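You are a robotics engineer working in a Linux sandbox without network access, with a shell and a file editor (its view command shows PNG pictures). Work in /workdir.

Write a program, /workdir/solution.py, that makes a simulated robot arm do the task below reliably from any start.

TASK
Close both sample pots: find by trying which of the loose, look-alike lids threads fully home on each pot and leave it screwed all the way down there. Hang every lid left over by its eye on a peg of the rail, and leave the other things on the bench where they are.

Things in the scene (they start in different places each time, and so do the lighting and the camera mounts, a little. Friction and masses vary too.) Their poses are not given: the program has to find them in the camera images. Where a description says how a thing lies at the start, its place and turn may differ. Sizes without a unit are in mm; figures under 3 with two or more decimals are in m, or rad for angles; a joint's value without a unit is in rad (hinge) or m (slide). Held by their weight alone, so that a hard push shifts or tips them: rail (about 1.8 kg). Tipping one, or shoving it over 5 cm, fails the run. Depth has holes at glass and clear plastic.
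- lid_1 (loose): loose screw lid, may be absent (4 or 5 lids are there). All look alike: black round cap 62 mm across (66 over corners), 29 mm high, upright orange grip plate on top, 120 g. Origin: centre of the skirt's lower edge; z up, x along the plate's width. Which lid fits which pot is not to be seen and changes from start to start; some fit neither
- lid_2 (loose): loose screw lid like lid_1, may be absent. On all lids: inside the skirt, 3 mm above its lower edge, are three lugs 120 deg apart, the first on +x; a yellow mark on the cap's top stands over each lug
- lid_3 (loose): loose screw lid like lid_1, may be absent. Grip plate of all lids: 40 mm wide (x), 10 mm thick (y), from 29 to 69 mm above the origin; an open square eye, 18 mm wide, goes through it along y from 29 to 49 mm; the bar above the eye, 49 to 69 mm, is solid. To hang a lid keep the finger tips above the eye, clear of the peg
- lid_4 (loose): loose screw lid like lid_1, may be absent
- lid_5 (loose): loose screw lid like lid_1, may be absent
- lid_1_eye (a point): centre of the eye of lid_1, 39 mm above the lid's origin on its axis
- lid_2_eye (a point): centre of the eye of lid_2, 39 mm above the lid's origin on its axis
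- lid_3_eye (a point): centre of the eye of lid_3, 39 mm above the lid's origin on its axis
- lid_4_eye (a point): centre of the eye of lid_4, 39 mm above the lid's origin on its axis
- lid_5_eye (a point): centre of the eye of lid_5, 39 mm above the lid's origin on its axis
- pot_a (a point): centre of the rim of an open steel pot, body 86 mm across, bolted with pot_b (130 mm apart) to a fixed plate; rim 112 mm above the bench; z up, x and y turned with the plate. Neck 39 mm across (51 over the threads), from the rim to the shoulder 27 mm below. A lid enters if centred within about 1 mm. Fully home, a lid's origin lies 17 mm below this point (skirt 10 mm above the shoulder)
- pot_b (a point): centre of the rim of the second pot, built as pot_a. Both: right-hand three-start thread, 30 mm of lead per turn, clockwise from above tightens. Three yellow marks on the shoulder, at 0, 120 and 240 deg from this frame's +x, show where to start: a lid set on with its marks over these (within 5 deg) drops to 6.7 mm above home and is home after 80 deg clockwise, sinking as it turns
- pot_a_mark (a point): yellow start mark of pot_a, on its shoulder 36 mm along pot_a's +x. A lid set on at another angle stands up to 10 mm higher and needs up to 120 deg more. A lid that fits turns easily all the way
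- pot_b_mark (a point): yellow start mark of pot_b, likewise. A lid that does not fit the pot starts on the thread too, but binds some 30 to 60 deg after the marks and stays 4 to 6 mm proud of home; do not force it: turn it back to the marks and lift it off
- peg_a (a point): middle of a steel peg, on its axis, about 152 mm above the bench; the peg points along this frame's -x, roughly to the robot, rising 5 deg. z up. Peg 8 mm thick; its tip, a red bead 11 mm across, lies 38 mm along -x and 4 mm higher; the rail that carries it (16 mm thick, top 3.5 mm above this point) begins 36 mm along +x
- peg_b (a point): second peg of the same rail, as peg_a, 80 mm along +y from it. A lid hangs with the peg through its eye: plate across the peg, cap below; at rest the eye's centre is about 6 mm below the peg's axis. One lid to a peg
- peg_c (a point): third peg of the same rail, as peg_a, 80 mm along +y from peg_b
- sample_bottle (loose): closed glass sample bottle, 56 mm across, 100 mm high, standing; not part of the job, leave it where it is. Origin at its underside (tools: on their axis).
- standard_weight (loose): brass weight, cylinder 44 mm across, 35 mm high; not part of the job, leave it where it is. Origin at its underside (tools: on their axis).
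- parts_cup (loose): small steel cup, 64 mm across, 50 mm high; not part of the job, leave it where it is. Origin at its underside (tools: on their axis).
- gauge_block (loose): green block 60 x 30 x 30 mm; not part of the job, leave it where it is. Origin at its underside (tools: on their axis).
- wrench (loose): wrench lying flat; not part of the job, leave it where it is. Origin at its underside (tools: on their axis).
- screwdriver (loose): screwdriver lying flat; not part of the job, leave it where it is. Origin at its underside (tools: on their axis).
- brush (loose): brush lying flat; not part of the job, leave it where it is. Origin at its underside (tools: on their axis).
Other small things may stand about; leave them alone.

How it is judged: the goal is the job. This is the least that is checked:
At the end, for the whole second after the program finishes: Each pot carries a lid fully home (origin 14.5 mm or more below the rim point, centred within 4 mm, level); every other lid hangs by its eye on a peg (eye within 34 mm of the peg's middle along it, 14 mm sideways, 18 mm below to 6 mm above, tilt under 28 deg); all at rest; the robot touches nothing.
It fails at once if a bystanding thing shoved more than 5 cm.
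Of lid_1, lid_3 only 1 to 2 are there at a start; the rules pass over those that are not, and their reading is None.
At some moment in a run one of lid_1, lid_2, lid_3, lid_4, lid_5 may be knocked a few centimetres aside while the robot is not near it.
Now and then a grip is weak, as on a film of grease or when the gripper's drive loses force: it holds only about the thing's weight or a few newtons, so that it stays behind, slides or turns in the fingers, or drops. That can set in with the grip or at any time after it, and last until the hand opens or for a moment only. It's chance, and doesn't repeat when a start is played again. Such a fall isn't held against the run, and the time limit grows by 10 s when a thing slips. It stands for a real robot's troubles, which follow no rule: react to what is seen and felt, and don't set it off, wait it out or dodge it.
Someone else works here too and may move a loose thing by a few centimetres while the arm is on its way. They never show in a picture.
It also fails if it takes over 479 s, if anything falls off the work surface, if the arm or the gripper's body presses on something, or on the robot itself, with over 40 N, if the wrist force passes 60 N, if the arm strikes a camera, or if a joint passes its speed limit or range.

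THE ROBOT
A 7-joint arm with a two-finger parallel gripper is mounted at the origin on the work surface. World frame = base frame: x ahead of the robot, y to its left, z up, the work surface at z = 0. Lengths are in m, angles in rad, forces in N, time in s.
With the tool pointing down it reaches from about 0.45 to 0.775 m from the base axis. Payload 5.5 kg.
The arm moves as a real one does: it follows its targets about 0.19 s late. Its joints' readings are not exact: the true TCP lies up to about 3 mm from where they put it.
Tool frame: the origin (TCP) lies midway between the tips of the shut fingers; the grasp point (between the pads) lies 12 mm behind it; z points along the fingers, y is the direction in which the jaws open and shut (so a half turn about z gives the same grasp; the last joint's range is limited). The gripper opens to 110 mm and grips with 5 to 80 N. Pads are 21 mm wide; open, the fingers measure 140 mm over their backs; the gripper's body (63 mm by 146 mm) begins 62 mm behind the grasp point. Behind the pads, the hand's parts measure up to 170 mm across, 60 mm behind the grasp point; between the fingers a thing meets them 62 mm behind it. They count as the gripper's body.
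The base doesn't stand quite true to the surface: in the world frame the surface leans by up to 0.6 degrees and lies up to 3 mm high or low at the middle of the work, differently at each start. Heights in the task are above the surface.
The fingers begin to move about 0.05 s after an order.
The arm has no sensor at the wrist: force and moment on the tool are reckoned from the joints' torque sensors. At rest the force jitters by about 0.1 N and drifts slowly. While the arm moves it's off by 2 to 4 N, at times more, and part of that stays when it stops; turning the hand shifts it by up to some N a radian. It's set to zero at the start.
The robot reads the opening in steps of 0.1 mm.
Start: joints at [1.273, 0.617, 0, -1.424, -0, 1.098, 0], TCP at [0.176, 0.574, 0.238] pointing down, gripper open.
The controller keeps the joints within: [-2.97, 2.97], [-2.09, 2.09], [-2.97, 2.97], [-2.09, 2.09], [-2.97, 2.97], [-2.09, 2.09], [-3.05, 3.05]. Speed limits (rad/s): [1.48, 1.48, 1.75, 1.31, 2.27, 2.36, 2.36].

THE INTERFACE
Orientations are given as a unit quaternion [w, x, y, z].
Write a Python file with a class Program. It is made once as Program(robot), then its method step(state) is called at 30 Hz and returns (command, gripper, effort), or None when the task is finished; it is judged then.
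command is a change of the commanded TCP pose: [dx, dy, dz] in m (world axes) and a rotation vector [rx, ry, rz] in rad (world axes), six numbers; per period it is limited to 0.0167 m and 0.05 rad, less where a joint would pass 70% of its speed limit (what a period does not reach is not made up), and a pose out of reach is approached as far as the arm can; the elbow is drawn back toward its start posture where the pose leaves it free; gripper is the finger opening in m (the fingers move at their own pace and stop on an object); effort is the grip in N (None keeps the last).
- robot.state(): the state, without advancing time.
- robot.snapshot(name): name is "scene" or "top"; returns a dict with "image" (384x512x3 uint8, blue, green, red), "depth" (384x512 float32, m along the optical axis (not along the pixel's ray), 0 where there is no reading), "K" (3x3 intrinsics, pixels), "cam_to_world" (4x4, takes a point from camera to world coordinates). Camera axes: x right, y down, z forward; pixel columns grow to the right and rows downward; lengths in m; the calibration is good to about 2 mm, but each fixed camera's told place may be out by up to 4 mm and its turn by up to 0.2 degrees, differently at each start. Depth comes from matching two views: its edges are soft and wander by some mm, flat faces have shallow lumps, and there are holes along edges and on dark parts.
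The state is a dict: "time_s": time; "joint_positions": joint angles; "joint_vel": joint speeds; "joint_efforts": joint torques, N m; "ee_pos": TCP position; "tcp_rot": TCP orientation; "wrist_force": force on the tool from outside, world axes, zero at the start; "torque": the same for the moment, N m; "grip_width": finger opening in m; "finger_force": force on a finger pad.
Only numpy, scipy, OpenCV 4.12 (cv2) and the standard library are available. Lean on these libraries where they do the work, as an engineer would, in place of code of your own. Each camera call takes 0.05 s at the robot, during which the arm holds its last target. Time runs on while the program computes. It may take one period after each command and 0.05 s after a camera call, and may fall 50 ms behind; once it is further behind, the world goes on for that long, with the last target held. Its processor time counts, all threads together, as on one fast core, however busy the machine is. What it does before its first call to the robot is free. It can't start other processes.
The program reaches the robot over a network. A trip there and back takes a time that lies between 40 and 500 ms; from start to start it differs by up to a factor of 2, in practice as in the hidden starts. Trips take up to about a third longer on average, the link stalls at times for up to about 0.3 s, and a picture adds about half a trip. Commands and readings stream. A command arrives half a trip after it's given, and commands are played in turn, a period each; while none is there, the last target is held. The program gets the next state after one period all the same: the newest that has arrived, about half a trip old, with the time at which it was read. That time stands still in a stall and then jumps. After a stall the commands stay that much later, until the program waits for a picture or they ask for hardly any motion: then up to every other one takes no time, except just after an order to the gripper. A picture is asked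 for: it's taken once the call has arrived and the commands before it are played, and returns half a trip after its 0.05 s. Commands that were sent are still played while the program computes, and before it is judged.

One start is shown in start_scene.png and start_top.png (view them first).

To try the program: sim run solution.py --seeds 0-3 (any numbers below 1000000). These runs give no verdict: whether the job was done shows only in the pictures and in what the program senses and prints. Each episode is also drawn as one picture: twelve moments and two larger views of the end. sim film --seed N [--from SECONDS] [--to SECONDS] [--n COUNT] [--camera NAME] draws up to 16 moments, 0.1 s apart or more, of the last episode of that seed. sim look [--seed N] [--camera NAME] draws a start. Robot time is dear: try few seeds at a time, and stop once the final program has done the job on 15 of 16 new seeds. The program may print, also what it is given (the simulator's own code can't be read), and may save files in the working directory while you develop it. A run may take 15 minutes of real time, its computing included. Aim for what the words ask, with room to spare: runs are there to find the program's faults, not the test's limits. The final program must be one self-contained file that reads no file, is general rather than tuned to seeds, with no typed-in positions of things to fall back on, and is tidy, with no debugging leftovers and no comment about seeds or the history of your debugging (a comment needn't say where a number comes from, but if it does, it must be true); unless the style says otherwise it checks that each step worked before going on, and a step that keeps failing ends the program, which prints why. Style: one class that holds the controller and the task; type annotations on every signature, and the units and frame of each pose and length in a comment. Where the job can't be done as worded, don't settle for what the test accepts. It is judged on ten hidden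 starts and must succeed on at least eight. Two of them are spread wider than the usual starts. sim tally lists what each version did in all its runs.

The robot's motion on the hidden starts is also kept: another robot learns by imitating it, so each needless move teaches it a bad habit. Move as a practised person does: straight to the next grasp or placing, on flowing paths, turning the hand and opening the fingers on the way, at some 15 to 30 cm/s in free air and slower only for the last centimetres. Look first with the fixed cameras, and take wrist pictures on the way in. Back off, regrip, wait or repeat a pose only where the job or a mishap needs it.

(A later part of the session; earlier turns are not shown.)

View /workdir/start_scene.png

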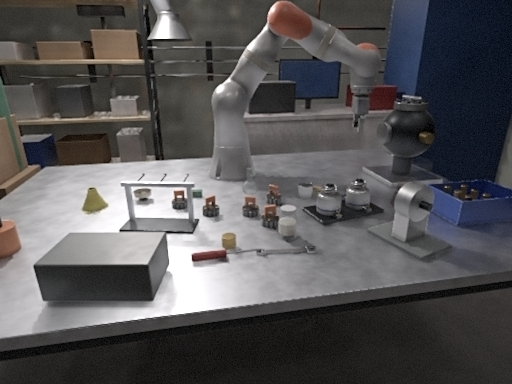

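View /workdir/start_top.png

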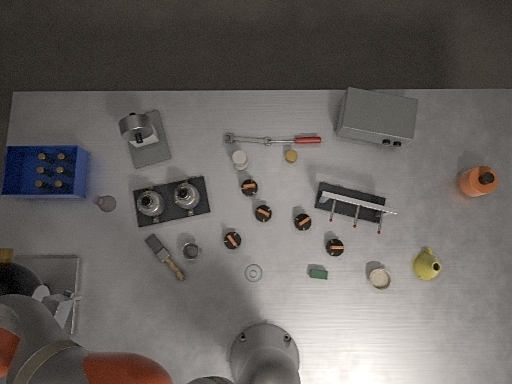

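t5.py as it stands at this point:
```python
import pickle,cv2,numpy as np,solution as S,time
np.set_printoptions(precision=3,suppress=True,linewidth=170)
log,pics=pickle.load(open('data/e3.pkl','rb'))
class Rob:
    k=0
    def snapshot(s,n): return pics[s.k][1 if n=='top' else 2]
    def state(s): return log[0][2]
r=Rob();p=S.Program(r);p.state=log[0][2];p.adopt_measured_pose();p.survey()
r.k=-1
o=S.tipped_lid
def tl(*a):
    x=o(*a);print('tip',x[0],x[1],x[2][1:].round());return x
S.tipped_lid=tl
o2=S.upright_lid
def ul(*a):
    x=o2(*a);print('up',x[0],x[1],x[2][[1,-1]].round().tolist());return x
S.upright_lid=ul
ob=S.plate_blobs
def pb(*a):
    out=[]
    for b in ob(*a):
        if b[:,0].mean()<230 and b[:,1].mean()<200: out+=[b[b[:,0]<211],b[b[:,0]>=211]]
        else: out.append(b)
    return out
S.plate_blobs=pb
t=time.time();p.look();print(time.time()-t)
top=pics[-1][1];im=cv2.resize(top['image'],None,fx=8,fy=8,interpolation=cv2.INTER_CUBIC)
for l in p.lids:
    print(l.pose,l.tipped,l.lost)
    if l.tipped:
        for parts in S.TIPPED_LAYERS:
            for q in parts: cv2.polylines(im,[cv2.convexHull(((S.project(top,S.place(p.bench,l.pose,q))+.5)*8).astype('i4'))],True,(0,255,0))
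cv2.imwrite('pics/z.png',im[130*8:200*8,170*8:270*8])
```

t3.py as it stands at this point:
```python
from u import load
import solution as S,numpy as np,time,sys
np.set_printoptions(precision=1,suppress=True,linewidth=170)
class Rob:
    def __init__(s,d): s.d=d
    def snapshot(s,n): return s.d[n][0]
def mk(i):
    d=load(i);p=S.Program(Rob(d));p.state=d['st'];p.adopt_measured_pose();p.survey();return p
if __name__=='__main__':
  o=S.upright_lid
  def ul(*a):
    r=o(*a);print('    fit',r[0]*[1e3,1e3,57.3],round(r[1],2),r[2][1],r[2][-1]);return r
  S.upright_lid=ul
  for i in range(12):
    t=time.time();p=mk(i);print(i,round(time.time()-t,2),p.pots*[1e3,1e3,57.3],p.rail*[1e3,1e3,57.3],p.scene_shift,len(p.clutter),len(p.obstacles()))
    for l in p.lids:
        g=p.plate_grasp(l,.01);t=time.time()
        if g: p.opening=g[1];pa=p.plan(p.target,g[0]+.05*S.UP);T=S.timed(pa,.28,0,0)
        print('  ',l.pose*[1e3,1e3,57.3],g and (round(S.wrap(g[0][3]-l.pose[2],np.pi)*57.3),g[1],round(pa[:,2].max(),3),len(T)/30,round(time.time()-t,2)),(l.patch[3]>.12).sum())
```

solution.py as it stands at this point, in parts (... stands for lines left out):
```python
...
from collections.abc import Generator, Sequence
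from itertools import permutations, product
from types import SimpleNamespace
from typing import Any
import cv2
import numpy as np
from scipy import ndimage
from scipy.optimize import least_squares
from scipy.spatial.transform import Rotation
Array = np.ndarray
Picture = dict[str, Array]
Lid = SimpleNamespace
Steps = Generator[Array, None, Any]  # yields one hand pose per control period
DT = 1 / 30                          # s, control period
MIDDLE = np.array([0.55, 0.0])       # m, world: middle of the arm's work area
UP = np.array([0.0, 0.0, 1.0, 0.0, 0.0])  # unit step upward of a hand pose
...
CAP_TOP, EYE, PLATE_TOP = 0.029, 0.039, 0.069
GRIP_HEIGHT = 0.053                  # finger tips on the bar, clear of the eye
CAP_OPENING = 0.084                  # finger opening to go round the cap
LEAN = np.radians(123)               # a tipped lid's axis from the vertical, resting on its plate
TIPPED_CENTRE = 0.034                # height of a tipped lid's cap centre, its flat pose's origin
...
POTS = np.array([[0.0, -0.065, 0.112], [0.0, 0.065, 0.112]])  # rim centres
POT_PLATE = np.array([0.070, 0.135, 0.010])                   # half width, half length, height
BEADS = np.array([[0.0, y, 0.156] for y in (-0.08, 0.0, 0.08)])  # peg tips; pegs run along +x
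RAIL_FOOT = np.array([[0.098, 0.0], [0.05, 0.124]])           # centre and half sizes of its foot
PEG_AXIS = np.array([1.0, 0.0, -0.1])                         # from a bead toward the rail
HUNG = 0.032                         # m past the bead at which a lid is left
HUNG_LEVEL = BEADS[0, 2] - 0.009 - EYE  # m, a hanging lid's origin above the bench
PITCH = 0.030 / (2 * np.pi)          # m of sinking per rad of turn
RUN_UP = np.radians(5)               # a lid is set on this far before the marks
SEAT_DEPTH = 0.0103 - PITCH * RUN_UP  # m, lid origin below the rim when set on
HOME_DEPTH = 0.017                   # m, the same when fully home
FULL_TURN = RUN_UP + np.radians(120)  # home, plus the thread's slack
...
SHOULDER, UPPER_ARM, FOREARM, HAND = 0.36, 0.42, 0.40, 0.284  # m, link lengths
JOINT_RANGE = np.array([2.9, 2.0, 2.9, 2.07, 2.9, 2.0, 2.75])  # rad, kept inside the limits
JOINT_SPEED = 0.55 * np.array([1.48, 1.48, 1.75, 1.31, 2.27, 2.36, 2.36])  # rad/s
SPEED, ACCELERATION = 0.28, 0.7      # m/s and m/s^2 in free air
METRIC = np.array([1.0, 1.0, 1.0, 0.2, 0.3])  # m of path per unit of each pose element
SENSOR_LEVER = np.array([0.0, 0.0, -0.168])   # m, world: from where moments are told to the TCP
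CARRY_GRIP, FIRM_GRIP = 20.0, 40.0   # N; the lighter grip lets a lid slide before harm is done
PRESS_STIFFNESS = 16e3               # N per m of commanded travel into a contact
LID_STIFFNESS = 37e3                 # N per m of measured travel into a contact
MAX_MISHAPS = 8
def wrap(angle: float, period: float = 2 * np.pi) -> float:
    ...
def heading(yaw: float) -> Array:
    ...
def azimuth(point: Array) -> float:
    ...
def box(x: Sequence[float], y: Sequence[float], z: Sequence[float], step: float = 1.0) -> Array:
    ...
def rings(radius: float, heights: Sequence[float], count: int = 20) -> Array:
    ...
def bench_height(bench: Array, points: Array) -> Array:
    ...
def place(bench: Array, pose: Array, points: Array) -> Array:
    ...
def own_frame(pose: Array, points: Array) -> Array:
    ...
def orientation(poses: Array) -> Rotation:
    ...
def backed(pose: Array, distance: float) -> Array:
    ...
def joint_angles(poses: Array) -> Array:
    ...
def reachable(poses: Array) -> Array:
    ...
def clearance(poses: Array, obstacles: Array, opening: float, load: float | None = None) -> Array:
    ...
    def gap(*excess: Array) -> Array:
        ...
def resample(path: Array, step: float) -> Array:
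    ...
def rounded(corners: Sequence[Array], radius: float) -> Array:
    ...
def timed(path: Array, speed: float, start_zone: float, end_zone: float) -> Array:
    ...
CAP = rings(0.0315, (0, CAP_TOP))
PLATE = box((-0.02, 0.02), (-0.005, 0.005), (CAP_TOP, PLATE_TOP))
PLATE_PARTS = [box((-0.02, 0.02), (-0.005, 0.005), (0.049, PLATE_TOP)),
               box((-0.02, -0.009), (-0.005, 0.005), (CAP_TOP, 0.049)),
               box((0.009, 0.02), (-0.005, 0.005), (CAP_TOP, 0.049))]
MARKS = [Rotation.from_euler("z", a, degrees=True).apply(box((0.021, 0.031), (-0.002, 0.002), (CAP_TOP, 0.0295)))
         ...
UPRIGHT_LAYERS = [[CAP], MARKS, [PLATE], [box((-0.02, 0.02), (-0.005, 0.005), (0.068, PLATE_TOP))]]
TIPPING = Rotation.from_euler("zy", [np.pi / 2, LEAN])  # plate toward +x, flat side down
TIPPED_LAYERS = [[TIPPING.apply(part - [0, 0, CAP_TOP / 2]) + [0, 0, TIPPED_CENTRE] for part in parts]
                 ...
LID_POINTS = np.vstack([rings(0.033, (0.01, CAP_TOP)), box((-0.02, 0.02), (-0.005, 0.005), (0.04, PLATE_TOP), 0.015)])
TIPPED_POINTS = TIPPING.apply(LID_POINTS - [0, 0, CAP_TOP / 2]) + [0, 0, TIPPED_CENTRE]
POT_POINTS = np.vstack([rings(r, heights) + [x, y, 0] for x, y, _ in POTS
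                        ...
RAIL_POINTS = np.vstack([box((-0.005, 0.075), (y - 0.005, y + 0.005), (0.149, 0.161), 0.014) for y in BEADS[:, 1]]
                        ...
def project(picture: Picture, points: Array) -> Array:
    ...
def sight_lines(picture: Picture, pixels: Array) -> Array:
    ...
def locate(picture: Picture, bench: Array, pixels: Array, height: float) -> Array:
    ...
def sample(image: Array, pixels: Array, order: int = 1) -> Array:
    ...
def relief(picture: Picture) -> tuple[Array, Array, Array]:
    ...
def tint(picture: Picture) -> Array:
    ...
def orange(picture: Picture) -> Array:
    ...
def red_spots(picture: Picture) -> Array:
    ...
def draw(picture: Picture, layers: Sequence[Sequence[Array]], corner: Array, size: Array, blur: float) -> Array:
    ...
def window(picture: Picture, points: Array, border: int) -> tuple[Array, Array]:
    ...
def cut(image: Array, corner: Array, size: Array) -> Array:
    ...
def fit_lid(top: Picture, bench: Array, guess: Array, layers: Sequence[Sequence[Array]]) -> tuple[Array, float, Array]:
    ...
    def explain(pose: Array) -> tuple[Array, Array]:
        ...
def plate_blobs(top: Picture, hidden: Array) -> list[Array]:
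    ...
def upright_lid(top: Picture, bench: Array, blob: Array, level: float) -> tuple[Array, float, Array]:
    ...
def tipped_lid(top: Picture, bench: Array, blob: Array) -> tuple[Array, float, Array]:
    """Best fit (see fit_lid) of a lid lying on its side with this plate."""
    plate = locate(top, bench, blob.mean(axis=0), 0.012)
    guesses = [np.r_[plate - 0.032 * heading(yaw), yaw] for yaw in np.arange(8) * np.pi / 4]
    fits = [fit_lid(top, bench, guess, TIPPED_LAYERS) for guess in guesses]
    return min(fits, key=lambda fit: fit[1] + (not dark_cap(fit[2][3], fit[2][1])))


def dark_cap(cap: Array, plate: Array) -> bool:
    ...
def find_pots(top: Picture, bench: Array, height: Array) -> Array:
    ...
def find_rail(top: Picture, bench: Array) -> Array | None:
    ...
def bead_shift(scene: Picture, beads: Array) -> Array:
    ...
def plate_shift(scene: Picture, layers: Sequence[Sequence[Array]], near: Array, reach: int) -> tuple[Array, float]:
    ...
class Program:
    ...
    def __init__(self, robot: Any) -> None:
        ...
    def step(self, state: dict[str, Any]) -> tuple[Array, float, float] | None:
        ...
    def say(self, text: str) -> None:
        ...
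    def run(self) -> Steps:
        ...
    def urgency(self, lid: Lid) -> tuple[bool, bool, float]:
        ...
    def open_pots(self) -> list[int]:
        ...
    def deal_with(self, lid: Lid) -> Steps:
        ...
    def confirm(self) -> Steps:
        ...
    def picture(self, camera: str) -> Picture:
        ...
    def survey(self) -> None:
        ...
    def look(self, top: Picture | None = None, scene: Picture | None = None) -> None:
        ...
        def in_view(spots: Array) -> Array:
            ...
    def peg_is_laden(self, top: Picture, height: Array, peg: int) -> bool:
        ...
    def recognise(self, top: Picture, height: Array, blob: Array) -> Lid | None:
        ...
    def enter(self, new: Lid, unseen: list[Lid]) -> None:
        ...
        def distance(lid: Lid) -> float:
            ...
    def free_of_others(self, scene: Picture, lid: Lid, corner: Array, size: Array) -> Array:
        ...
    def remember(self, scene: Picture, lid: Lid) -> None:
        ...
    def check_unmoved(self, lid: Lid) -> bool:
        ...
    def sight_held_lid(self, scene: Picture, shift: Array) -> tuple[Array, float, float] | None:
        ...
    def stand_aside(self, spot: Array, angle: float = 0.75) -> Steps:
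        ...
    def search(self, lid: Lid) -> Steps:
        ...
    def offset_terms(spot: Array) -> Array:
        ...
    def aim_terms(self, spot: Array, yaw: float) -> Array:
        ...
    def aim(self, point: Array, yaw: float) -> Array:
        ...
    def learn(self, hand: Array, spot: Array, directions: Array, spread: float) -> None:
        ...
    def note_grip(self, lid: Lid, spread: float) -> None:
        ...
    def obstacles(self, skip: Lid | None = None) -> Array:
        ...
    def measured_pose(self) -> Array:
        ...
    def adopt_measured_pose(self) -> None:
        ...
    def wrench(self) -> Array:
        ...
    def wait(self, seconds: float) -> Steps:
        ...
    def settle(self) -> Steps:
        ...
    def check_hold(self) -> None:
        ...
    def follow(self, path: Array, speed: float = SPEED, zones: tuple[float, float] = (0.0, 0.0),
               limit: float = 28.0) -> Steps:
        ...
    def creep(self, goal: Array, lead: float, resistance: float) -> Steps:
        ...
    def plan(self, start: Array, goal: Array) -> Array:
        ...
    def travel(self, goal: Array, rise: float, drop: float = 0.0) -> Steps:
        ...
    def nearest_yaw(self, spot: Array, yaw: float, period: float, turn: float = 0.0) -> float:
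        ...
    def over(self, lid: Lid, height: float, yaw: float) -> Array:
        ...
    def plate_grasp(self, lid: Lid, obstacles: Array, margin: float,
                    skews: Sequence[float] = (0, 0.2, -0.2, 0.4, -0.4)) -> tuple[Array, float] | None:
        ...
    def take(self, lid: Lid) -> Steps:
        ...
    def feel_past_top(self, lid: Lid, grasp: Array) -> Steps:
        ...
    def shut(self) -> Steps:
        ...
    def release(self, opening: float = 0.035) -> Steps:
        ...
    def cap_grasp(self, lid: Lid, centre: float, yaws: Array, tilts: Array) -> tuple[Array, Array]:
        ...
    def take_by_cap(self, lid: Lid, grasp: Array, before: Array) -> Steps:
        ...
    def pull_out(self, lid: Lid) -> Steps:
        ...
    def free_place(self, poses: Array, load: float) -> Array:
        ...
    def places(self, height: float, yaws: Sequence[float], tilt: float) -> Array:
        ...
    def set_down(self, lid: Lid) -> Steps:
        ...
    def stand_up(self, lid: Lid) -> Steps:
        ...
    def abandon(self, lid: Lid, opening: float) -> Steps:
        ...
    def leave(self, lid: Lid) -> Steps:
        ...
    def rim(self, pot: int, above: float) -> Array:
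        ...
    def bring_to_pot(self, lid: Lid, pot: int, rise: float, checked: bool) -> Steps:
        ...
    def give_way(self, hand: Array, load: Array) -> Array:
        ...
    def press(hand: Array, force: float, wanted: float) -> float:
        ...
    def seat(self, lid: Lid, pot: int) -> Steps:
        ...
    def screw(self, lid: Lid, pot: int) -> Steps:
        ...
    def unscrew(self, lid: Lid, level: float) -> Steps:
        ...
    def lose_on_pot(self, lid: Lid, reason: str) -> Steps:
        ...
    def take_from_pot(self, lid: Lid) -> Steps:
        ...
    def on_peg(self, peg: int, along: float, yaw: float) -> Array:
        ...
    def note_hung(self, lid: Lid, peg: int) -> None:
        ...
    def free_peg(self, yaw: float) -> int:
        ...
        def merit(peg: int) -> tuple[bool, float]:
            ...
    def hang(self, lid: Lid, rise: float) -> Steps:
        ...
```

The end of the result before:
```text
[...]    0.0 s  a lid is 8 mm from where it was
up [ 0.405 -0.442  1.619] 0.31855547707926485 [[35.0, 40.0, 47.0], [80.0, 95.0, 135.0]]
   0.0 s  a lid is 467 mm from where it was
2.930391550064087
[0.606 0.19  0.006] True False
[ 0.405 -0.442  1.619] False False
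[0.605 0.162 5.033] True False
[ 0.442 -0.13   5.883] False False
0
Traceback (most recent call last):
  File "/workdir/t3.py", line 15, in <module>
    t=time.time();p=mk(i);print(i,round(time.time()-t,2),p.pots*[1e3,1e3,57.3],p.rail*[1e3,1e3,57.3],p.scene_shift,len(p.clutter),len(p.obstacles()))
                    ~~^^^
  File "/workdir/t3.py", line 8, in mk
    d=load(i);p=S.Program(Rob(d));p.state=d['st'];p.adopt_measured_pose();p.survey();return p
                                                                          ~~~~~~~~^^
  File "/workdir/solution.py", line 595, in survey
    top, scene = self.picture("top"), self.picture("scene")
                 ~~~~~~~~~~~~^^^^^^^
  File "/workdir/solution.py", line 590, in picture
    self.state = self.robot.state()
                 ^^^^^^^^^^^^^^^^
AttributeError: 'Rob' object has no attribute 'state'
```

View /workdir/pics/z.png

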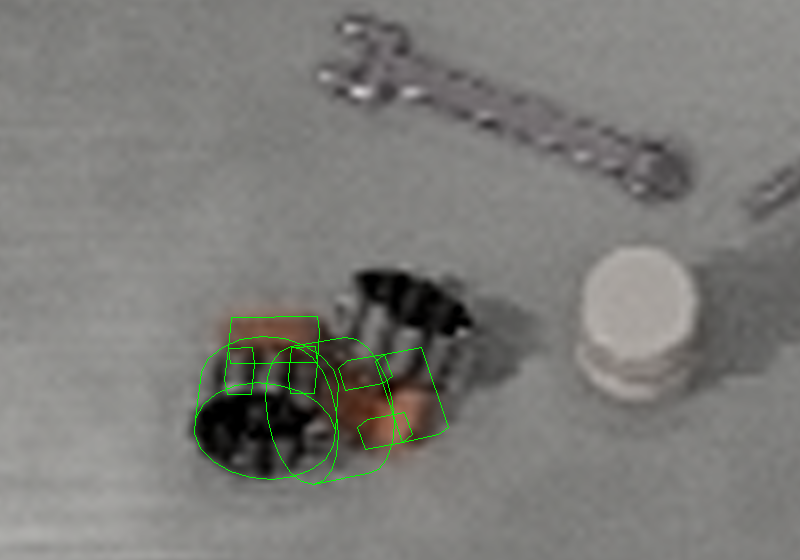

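```bash
cd /workdir; python3 - <<'E'
s=open('solution.py').read()
def rep(a,b):
    global s
    assert s.count(a)==1,(s.count(a),a)
    s=s.replace(a,b)
rep("    return min(fits, key=lambda fit: fit[1] + (not dark_cap(fit[2][3], fit[2][1])))","""
    def doubt(fit: tuple[Array, float, Array]) -> float:
        _, unexplained, (_, plate, _, mouth) = fit
        return unexplained + (max(mouth[2], 0) + max(plate[0], 0)) / max(plate[2], 1)

    return min(fits, key=doubt)""")
rep("    plate = locate(top, bench, blob.mean(axis=0), 0.012)\n    guesses = [np.r_[plate - 0.032 * heading(yaw), yaw]","    spot = locate(top, bench, blob.mean(axis=0), 0.012)\n    guesses = [np.r_[spot - 0.038 * heading(yaw), yaw]")
open('solution.py','w').write(s)
E
sed -i "s/    def snapshot(s,n): return s.d\[n\]\[0\]/&\n    def state(s): return s.d['st']/" t3.py; python3 t5.py | grep -A2 tip;  python3 t3.py | grep -E "found|fit" | awk '{printf "%s ", ($1=="fit"? $0 : "\n" $0)}' | sed 's/\[[^]]*\]//g'; time sim run dev.py --seeds 0-3
```

```text
tip [ 0.605  0.19  -0.05 ] 0.5717831641500458 [[ 58.  72. 104.]
 [ 53.  58.  68.]
 [ 34.  34.  35.]]
   0.0 s  a lid is 110 mm from where it was, tipped over
up [0.612 0.138 1.352] 0.6497674948568337 [[71.0, 78.0, 93.0], [38.0, 45.0, 62.0]]
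tip [0.642 0.128 2.759] 0.597461172704568 [[ 52.  68. 105.]
 [ 73.  75.  80.]
 [ 28.  28.  29.]]
   0.0 s  a lid is 185 mm from where it was, tipped over
up [ 0.442 -0.13   5.883] 0.3067553186837363 [[25.0, 29.0, 38.0], [84.0, 100.0, 141.0]]
   0.0 s  a lid is 8 mm from where it was
    fit  0.3       fit  0.3       fit  0.26       fit  0.42       fit  0.73   
   0.0 s  4 lids found seed 0: ran (111.21 s, 1.82 s of it while the program computed)
  peaks (forces smoothed over 0.04 s; joint_speed as a share of its limit): {'wrist_N': 22.72, 'joint_speed': 0.53}; upsets: ['lid_2 knocked at 52.8 s']
  printed:
       0.9 s  4 lids found
       4.9 s     unmoved True 0.99 n 84
       8.5 s     sight [-2.1 -0.7]
      13.8 s     seated in 4.9 moved [  0.1   0.1 -11.3] errors [-0.9  0.8  1.   0.2 -0.2] seat_error 0.1 grip_error 0.0
      18.4 s     lag rise 0.28 min -0.25
      18.4 s     turned 124 sunk 7.3 dxy [-0.4 -1.3] F [ -2.6 -19.9   5.9] width 10.2
      18.4 s  pot 0 is closed
      22.2 s     unmoved True 0.99 n 70
      26.9 s     sight [-0.2  1.3]
      33.3 s     seated in 6.0 moved [ -0.7   0.3 -10.6] errors [-1.4  0.5  1.1  0.8 -0.1] seat_error 0.1 grip_error -0.7
      35.2 s     lag rise 1.19 min -0.24
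      35.2 s     turned 33 sunk 1.7 dxy [ 0.1 -0.1] F [ 1.2 -4.5 19.8] width 9.7
      35.2 s  the lid does not fit pot 1
      41.6 s     sight [ 0.3 -8.8]
      44.8 s  the lid hangs on peg 0
      49.6 s     unmoved True 0.99 n 33
      54.6 s     sight [-0.3  1.7]
      59.5 s     seated in 4.5 moved [ -0.4   0.2 -10.8] errors [-1.4  0.5  1.2  1.1 -0. ] seat_error 0.1 grip_error -0.9
      61.1 s     lag rise 1.14 min -0.18
      61.1 s     turned 33 sunk 1.7 dxy [ 0.  -0.2] F [ 0.4 -8.  21.8] width 9.7
      61.1 s  the lid does not fit pot 1
      67.2 s     sight [16.4  4.9]
      67.2 s  mishap: the lid sits badly in the hand
      73.2 s  a lid is 66 mm from where it was
      77.2 s     unmoved True 1.00 n 122
      81.5 s     sight [ 3.4 -2.1]
      84.6 s  the lid hangs on peg 1
      85.4 s  pulling a lid out of a tight place
      88.8 s     unmoved True 0.99 n 79
      97.9 s     sight [0.6 0.3]
     102.7 s     seated in 4.4 moved [ -0.6   0.  -10.5] errors [-1.7  0.5  0.7  1.1  0.1] seat_error 0.1 grip_error -0.6
     107.2 s     lag rise 0.16 min -0.30
     107.2 s     turned 124 sunk 7.2 dxy [-1.2 -0.6] F [ 7.2 -7.8  5.9] width 10.0
     107.2 s  pot 1 is closed
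     109.6 s  done: both pots are closed and the other lids hang on the rail
    log 3_542
seed 1: ran (116.39 s, 1.34 s of it while the program computed)
  peaks (forces smoothed over 0.04 s; joint_speed as a share of its limit): {'wrist_N': 38.17, 'joint_speed': 0.49}; upsets: ['lid_4 knocked at 58.0 s']
  printed:
       0.8 s  4 lids found
       4.9 s     unmoved True 1.00 n 21
       8.6 s     sight [4.  4.9]
      13.1 s     seated in 4.1 moved [  0.2   0.2 -11.1] errors [ 2.2 -1.7 -1.3  0.1  0.8] seat_error 0.3 grip_error 0.0
      15.8 s     lag rise 0.29 min -1.35
      15.8 s     turned 70 sunk 7.4 dxy [1.5 1.1] F [-4.8 -7.   0.8] width 10.7
      15.8 s  the lid does not fit pot 0
      23.5 s     seated in 4.3 moved [ -0.   -0.1 -12.1] errors [ 2.3 -2.3 -1.  -0.5  0.2] seat_error 0.3 grip_error -2.2
      25.9 s     lag rise 0.24 min -1.22
      25.9 s     turned 62 sunk 6.6 dxy [ 0.6 -0.3] F [-3.8  0.8  4.1] width 10.6
      25.9 s  the lid does not fit pot 1
      31.8 s     sight [-0.3  7.3]
      31.8 s  mishap: the lid sits badly in the hand
      41.5 s     unmoved True 0.99 n 57
      46.2 s     sight [2.9 4.8]
      50.7 s     seated in 4.1 moved [ -1.   -0.  -10.8] errors [ 2.2 -3.7  0.6  0.3  1.6] seat_error 0.3 grip_error -0.9
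      55.1 s     lag rise 0.21 min -0.11
      55.1 s     turned 124 sunk 7.2 dxy [5.2 1.1] F [-0.6 19.2  2.2] width 10.3
      55.1 s  pot 0 is closed
      58.7 s     unmoved True 0.99 n 84
      63.5 s     sight [-4.1 -0.4]
      66.4 s  the lid hangs on peg 0
      69.6 s     unmoved True 0.99 n 82
      74.9 s     sight [-0.6  7.1]
      79.4 s     seated in 4.1 moved [  0.3   0.4 -10.8] errors [ 3.1 -3.7  0.8  0.4 -0.4] seat_error 0.3 grip_error -0.9
      80.9 s     lag rise 1.14 min -0.04
      80.9 s     turned 32 sunk 1.5 dxy [0.4 0.1] F [-4.   0.8 19.9] width 9.7
      80.9 s  the lid does not fit pot 1
      86.4 s     sight [-4.3  6.1]
      89.3 s  the lid hangs on peg 1
      90.0 s  pulling a lid out of a tight place
      93.1 s     unmoved True 0.92 n 22
     103.6 s     sight [2.6 3.5]
     108.1 s     seated in 4.1 moved [  0.4   0.2 -10.9] errors [ 3.2 -4.   1.3  0.1  1.2] seat_error 0.3 grip_error -1.0
     112.6 s     lag rise 0.28 min -0.04
     112.6 s     turned 124 sunk 6.9 dxy [3.  4.2] F [-16.2  -5.5  13.7] width 10.2
     112.6 s  pot 1 is closed
     114.8 s  done: both pots are closed and the other lids hang on the rail
    log 4_499
seed 2: ran (181.67 s, 3.9 s of it while the program computed)
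  peaks (forces smoothed over 0.04 s; joint_speed as a share of its limit): {'wrist_N': 27.53, 'joint_speed': 0.5}; upsets: ['lid_2 was moved 19 mm at 39.5 s', 'lid_5 knocked at 58.8 s']
  printed:
       1.0 s  4 lids found
       6.0 s     unmoved True 0.97 n 45
      10.4 s     sight [-5.6 -2. ]
      15.9 s     seated in 5.1 moved [ -0.3  -0.6 -11.8] errors [-1.5  2.5  0.8 -0.2 -2.3] seat_error -0.4 grip_error 0.0
      17.4 s     lag rise 1.18 min -0.08
      17.4 s     turned 28 sunk 1.2 dxy [ 0.8 -1.4] F [-3.3 -1.2 21.3] width 9.7
      17.4 s  the lid does not fit pot 0
      25.0 s     seated in 5.0 moved [-0.1  0.3 -9.9] errors [-1.8  2.2  0.8 -0.2 -2.5] seat_error -0.4 grip_error 0.0
      26.6 s     lag rise 1.22 min -0.20
      26.6 s     turned 33 sunk 1.7 dxy [ 0.7 -0.9] F [-5.5 -5.3 22.8] width 9.7
      26.6 s  the lid does not fit pot 1
      33.2 s     sight [ 3.1 -7.4]
      36.6 s  the lid hangs on peg 0
      40.2 s     unmoved moved 0.66 n 188
      40.2 s  mishap: the lid has been moved
      43.7 s  a lid is 19 mm from where it was
      43.7 s  a lid is 79 mm from where it was, tipped over
      48.2 s     unmoved True 0.98 n 41
      52.3 s     sight [-1.   1.2]
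      56.2 s     seated in 3.5 moved [ 0.  0. -7.] errors [-1.4  2.4  1.3  0.  -0.1] seat_error -0.4 grip_error -0.3
      60.8 s     lag rise 0.25 min -1.16
      60.8 s     turned 124 sunk 8.5 dxy [0.5 2.4] F [ -3.6 -15.9   3.2] width 10.4
      60.8 s  pot 0 is closed
      61.6 s  a lid is 44 mm from where it was, tipped over
      65.3 s     unmoved True 0.97 n 169
      70.7 s     sight [0.6 2.1]
      70.7 s  mishap: the lid sits badly in the hand
      76.6 s  a lid is 8 mm from where it was
      80.8 s     unmoved True 0.99 n 193
      84.7 s     sight [1.  2.1]
      84.7 s  mishap: the lid sits badly in the hand
      90.6 s  a lid is 8 mm from where it was
      94.8 s     unmoved True 0.99 n 198
      98.7 s     sight [1.3 2.1]
      98.7 s  mishap: the lid sits badly in the hand
     104.6 s  a lid is 8 mm from where it was
     108.8 s     unmoved True 0.99 n 195
     112.7 s     sight [1.3 2.1]
     112.7 s  mishap: the lid sits badly in the hand
     118.6 s  a lid is 5 mm from where it was
     122.8 s     unmoved True 0.99 n 204
     126.7 s     sight [1.3 2.1]
     126.7 s  mishap: the lid sits badly in the hand
     132.7 s  a lid is 5 mm from where it was
     136.9 s     unmoved True 0.98 n 202
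     140.9 s     sight [1.3 2.1]
     140.9 s  mishap: the lid sits badly in the hand
     146.9 s  a lid is 7 mm from where it was
     151.2 s     unmoved True 0.99 n 184
     155.1 s     sight [1.3 2.1]
     155.1 s  mishap: the lid sits badly in the hand
     160.9 s  a lid is 8 mm from where it was
     165.3 s     unmoved True 0.99 n 193
     169.2 s     sight [1.4 1.8]
     180.0 s  mishap: the lid does not go onto the pot
     180.0 s  giving up: steps keep failing, the last: the lid does not go onto the pot
    log 6_497
seed 3: ran (134.85 s, 1.28 s of it while the program computed)
  peaks (forces smoothed over 0.04 s; joint_speed as a share of its limit): {'wrist_N': 23.73, 'joint_speed': 0.55}; upsets: ['lid_1 was moved 25 mm at 4.1 s', 'lid_5 knocked at 36.8 s']
  printed:
       0.7 s  5 lids found
       4.8 s     unmoved True 1.00 n 106
       8.5 s     sight [-5.4  0.6]
      12.8 s     seated in 3.9 moved [  0.1  -0.  -11. ] errors [-2.4  2.9  1.2  0.2 -2.1] seat_error 0.4 grip_error 0.0
      14.2 s     lag rise 1.19 min -0.33
      14.2 s     turned 31 sunk 1.6 dxy [ 1.3 -0.3] F [-2.5  2.9 23.4] width 9.7
      14.2 s  the lid does not fit pot 0
      20.4 s     seated in 3.6 moved [-0.1 -0.  -9.6] errors [-2.5  2.9  1.2  0.3 -2.2] seat_error 0.4 grip_error 0.3
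      21.9 s     lag rise 1.19 min -0.33
      21.9 s     turned 34 sunk 2.0 dxy [ 1.4 -0.5] F [ 0.  -1.5 19.7] width 9.7
      21.9 s  the lid does not fit pot 1
      26.5 s     sight [0.7 1. ]
      29.3 s  the lid hangs on peg 2
      29.9 s  a lid is 25 mm from where it was
      32.5 s     unmoved True 0.99 n 147
      36.4 s     sight [-3.8  2.5]
      42.0 s  mishap: the lid slid in the fingers
      45.1 s  a lid is 9 mm from where it was
      50.9 s     sight [-2.   0.5]
      54.8 s     seated in 3.5 moved [ 0.1 -0.  -9.5] errors [-1.7  4.6  1.1 -0.1  0.1] seat_error 0.4 grip_error 0.4
      57.6 s     lag rise 0.24 min -1.06
      57.6 s     turned 74 sunk 7.1 dxy [0.2 0.9] F [4.2 3.4 3.9] width 10.6
      57.6 s  the lid does not fit pot 0
      65.0 s     seated in 4.1 moved [  0.1  -0.1 -11.9] errors [-1.5  4.7  1.1  0.1  0.4] seat_error 0.4 grip_error -1.6
      69.4 s     lag rise 0.20 min -1.21
      69.4 s     turned 124 sunk 8.6 dxy [1.5 0.5] F [-1.  -1.   2.1] width 10.3
      69.4 s  pot 1 is closed
      70.1 s  a lid is 73 mm from where it was
      73.1 s     unmoved True 1.00 n 228
      77.0 s     sight [-1.9  3.7]
      80.3 s     seated in 2.8 moved [ 0.1 -0.  -6.9] errors [-1.2  5.1  0.4 -0.  -0.3] seat_error 0.4 grip_error -0.1
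      81.7 s     lag rise 1.25 min -0.12
      81.7 s     turned 31 sunk 1.4 dxy [0.7 0. ] F [-2.   0.9 22.9] width 9.7
      81.7 s  the lid does not fit pot 0
      86.7 s     sight [0.1 0.7]
      89.4 s  the lid hangs on peg 0
      92.6 s     unmoved True 1.00 n 149
      96.9 s     sight [-2.6  3.7]
     100.2 s     seated in 2.8 moved [ 0.1 -0.  -6.9] errors [-1.1  5.2  0.8 -0.2 -0.3] seat_error 0.4 grip_error -0.1
     104.6 s     lag rise 0.29 min -0.00
     104.6 s     turned 124 sunk 7.1 dxy [ 0. -0.] F [ 1.5 -3.1  6.3] width 10.2
     104.6 s  pot 0 is closed
     105.2 s  pulling a lid out of a tight place
     108.6 s     unmoved True 0.99 n 28
     116.4 s     sight [14.6 -1.5]
     116.4 s  mishap: the lid sits badly in the hand
     125.0 s     unmoved True 1.00 n 88
     128.3 s     sight [-1.8  1.6]
     131.1 s  the lid hangs on peg 1
     133.3 s  done: both pots are closed and the other lids hang on the rail
    log 5_556
seed 0 drawn, picture: /workdir/pics/film_23_0.png
seed 1 drawn, picture: /workdir/pics/film_23_1.png
seed 2 drawn, picture: /workdir/pics/film_23_2.png
seed 3 drawn, picture: /workdir/pics/film_23_3.png
4 run
Traceback (most recent call last):
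  File "/workdir/t3.py", line 18, in <module>
    g=p.plate_grasp(l,.01);t=time.time()
TypeError: Program.plate_grasp() missing 1 required positional argument: 'margin'

real	6m44.649s
user	0m0.040s
sys	0m0.023s
```

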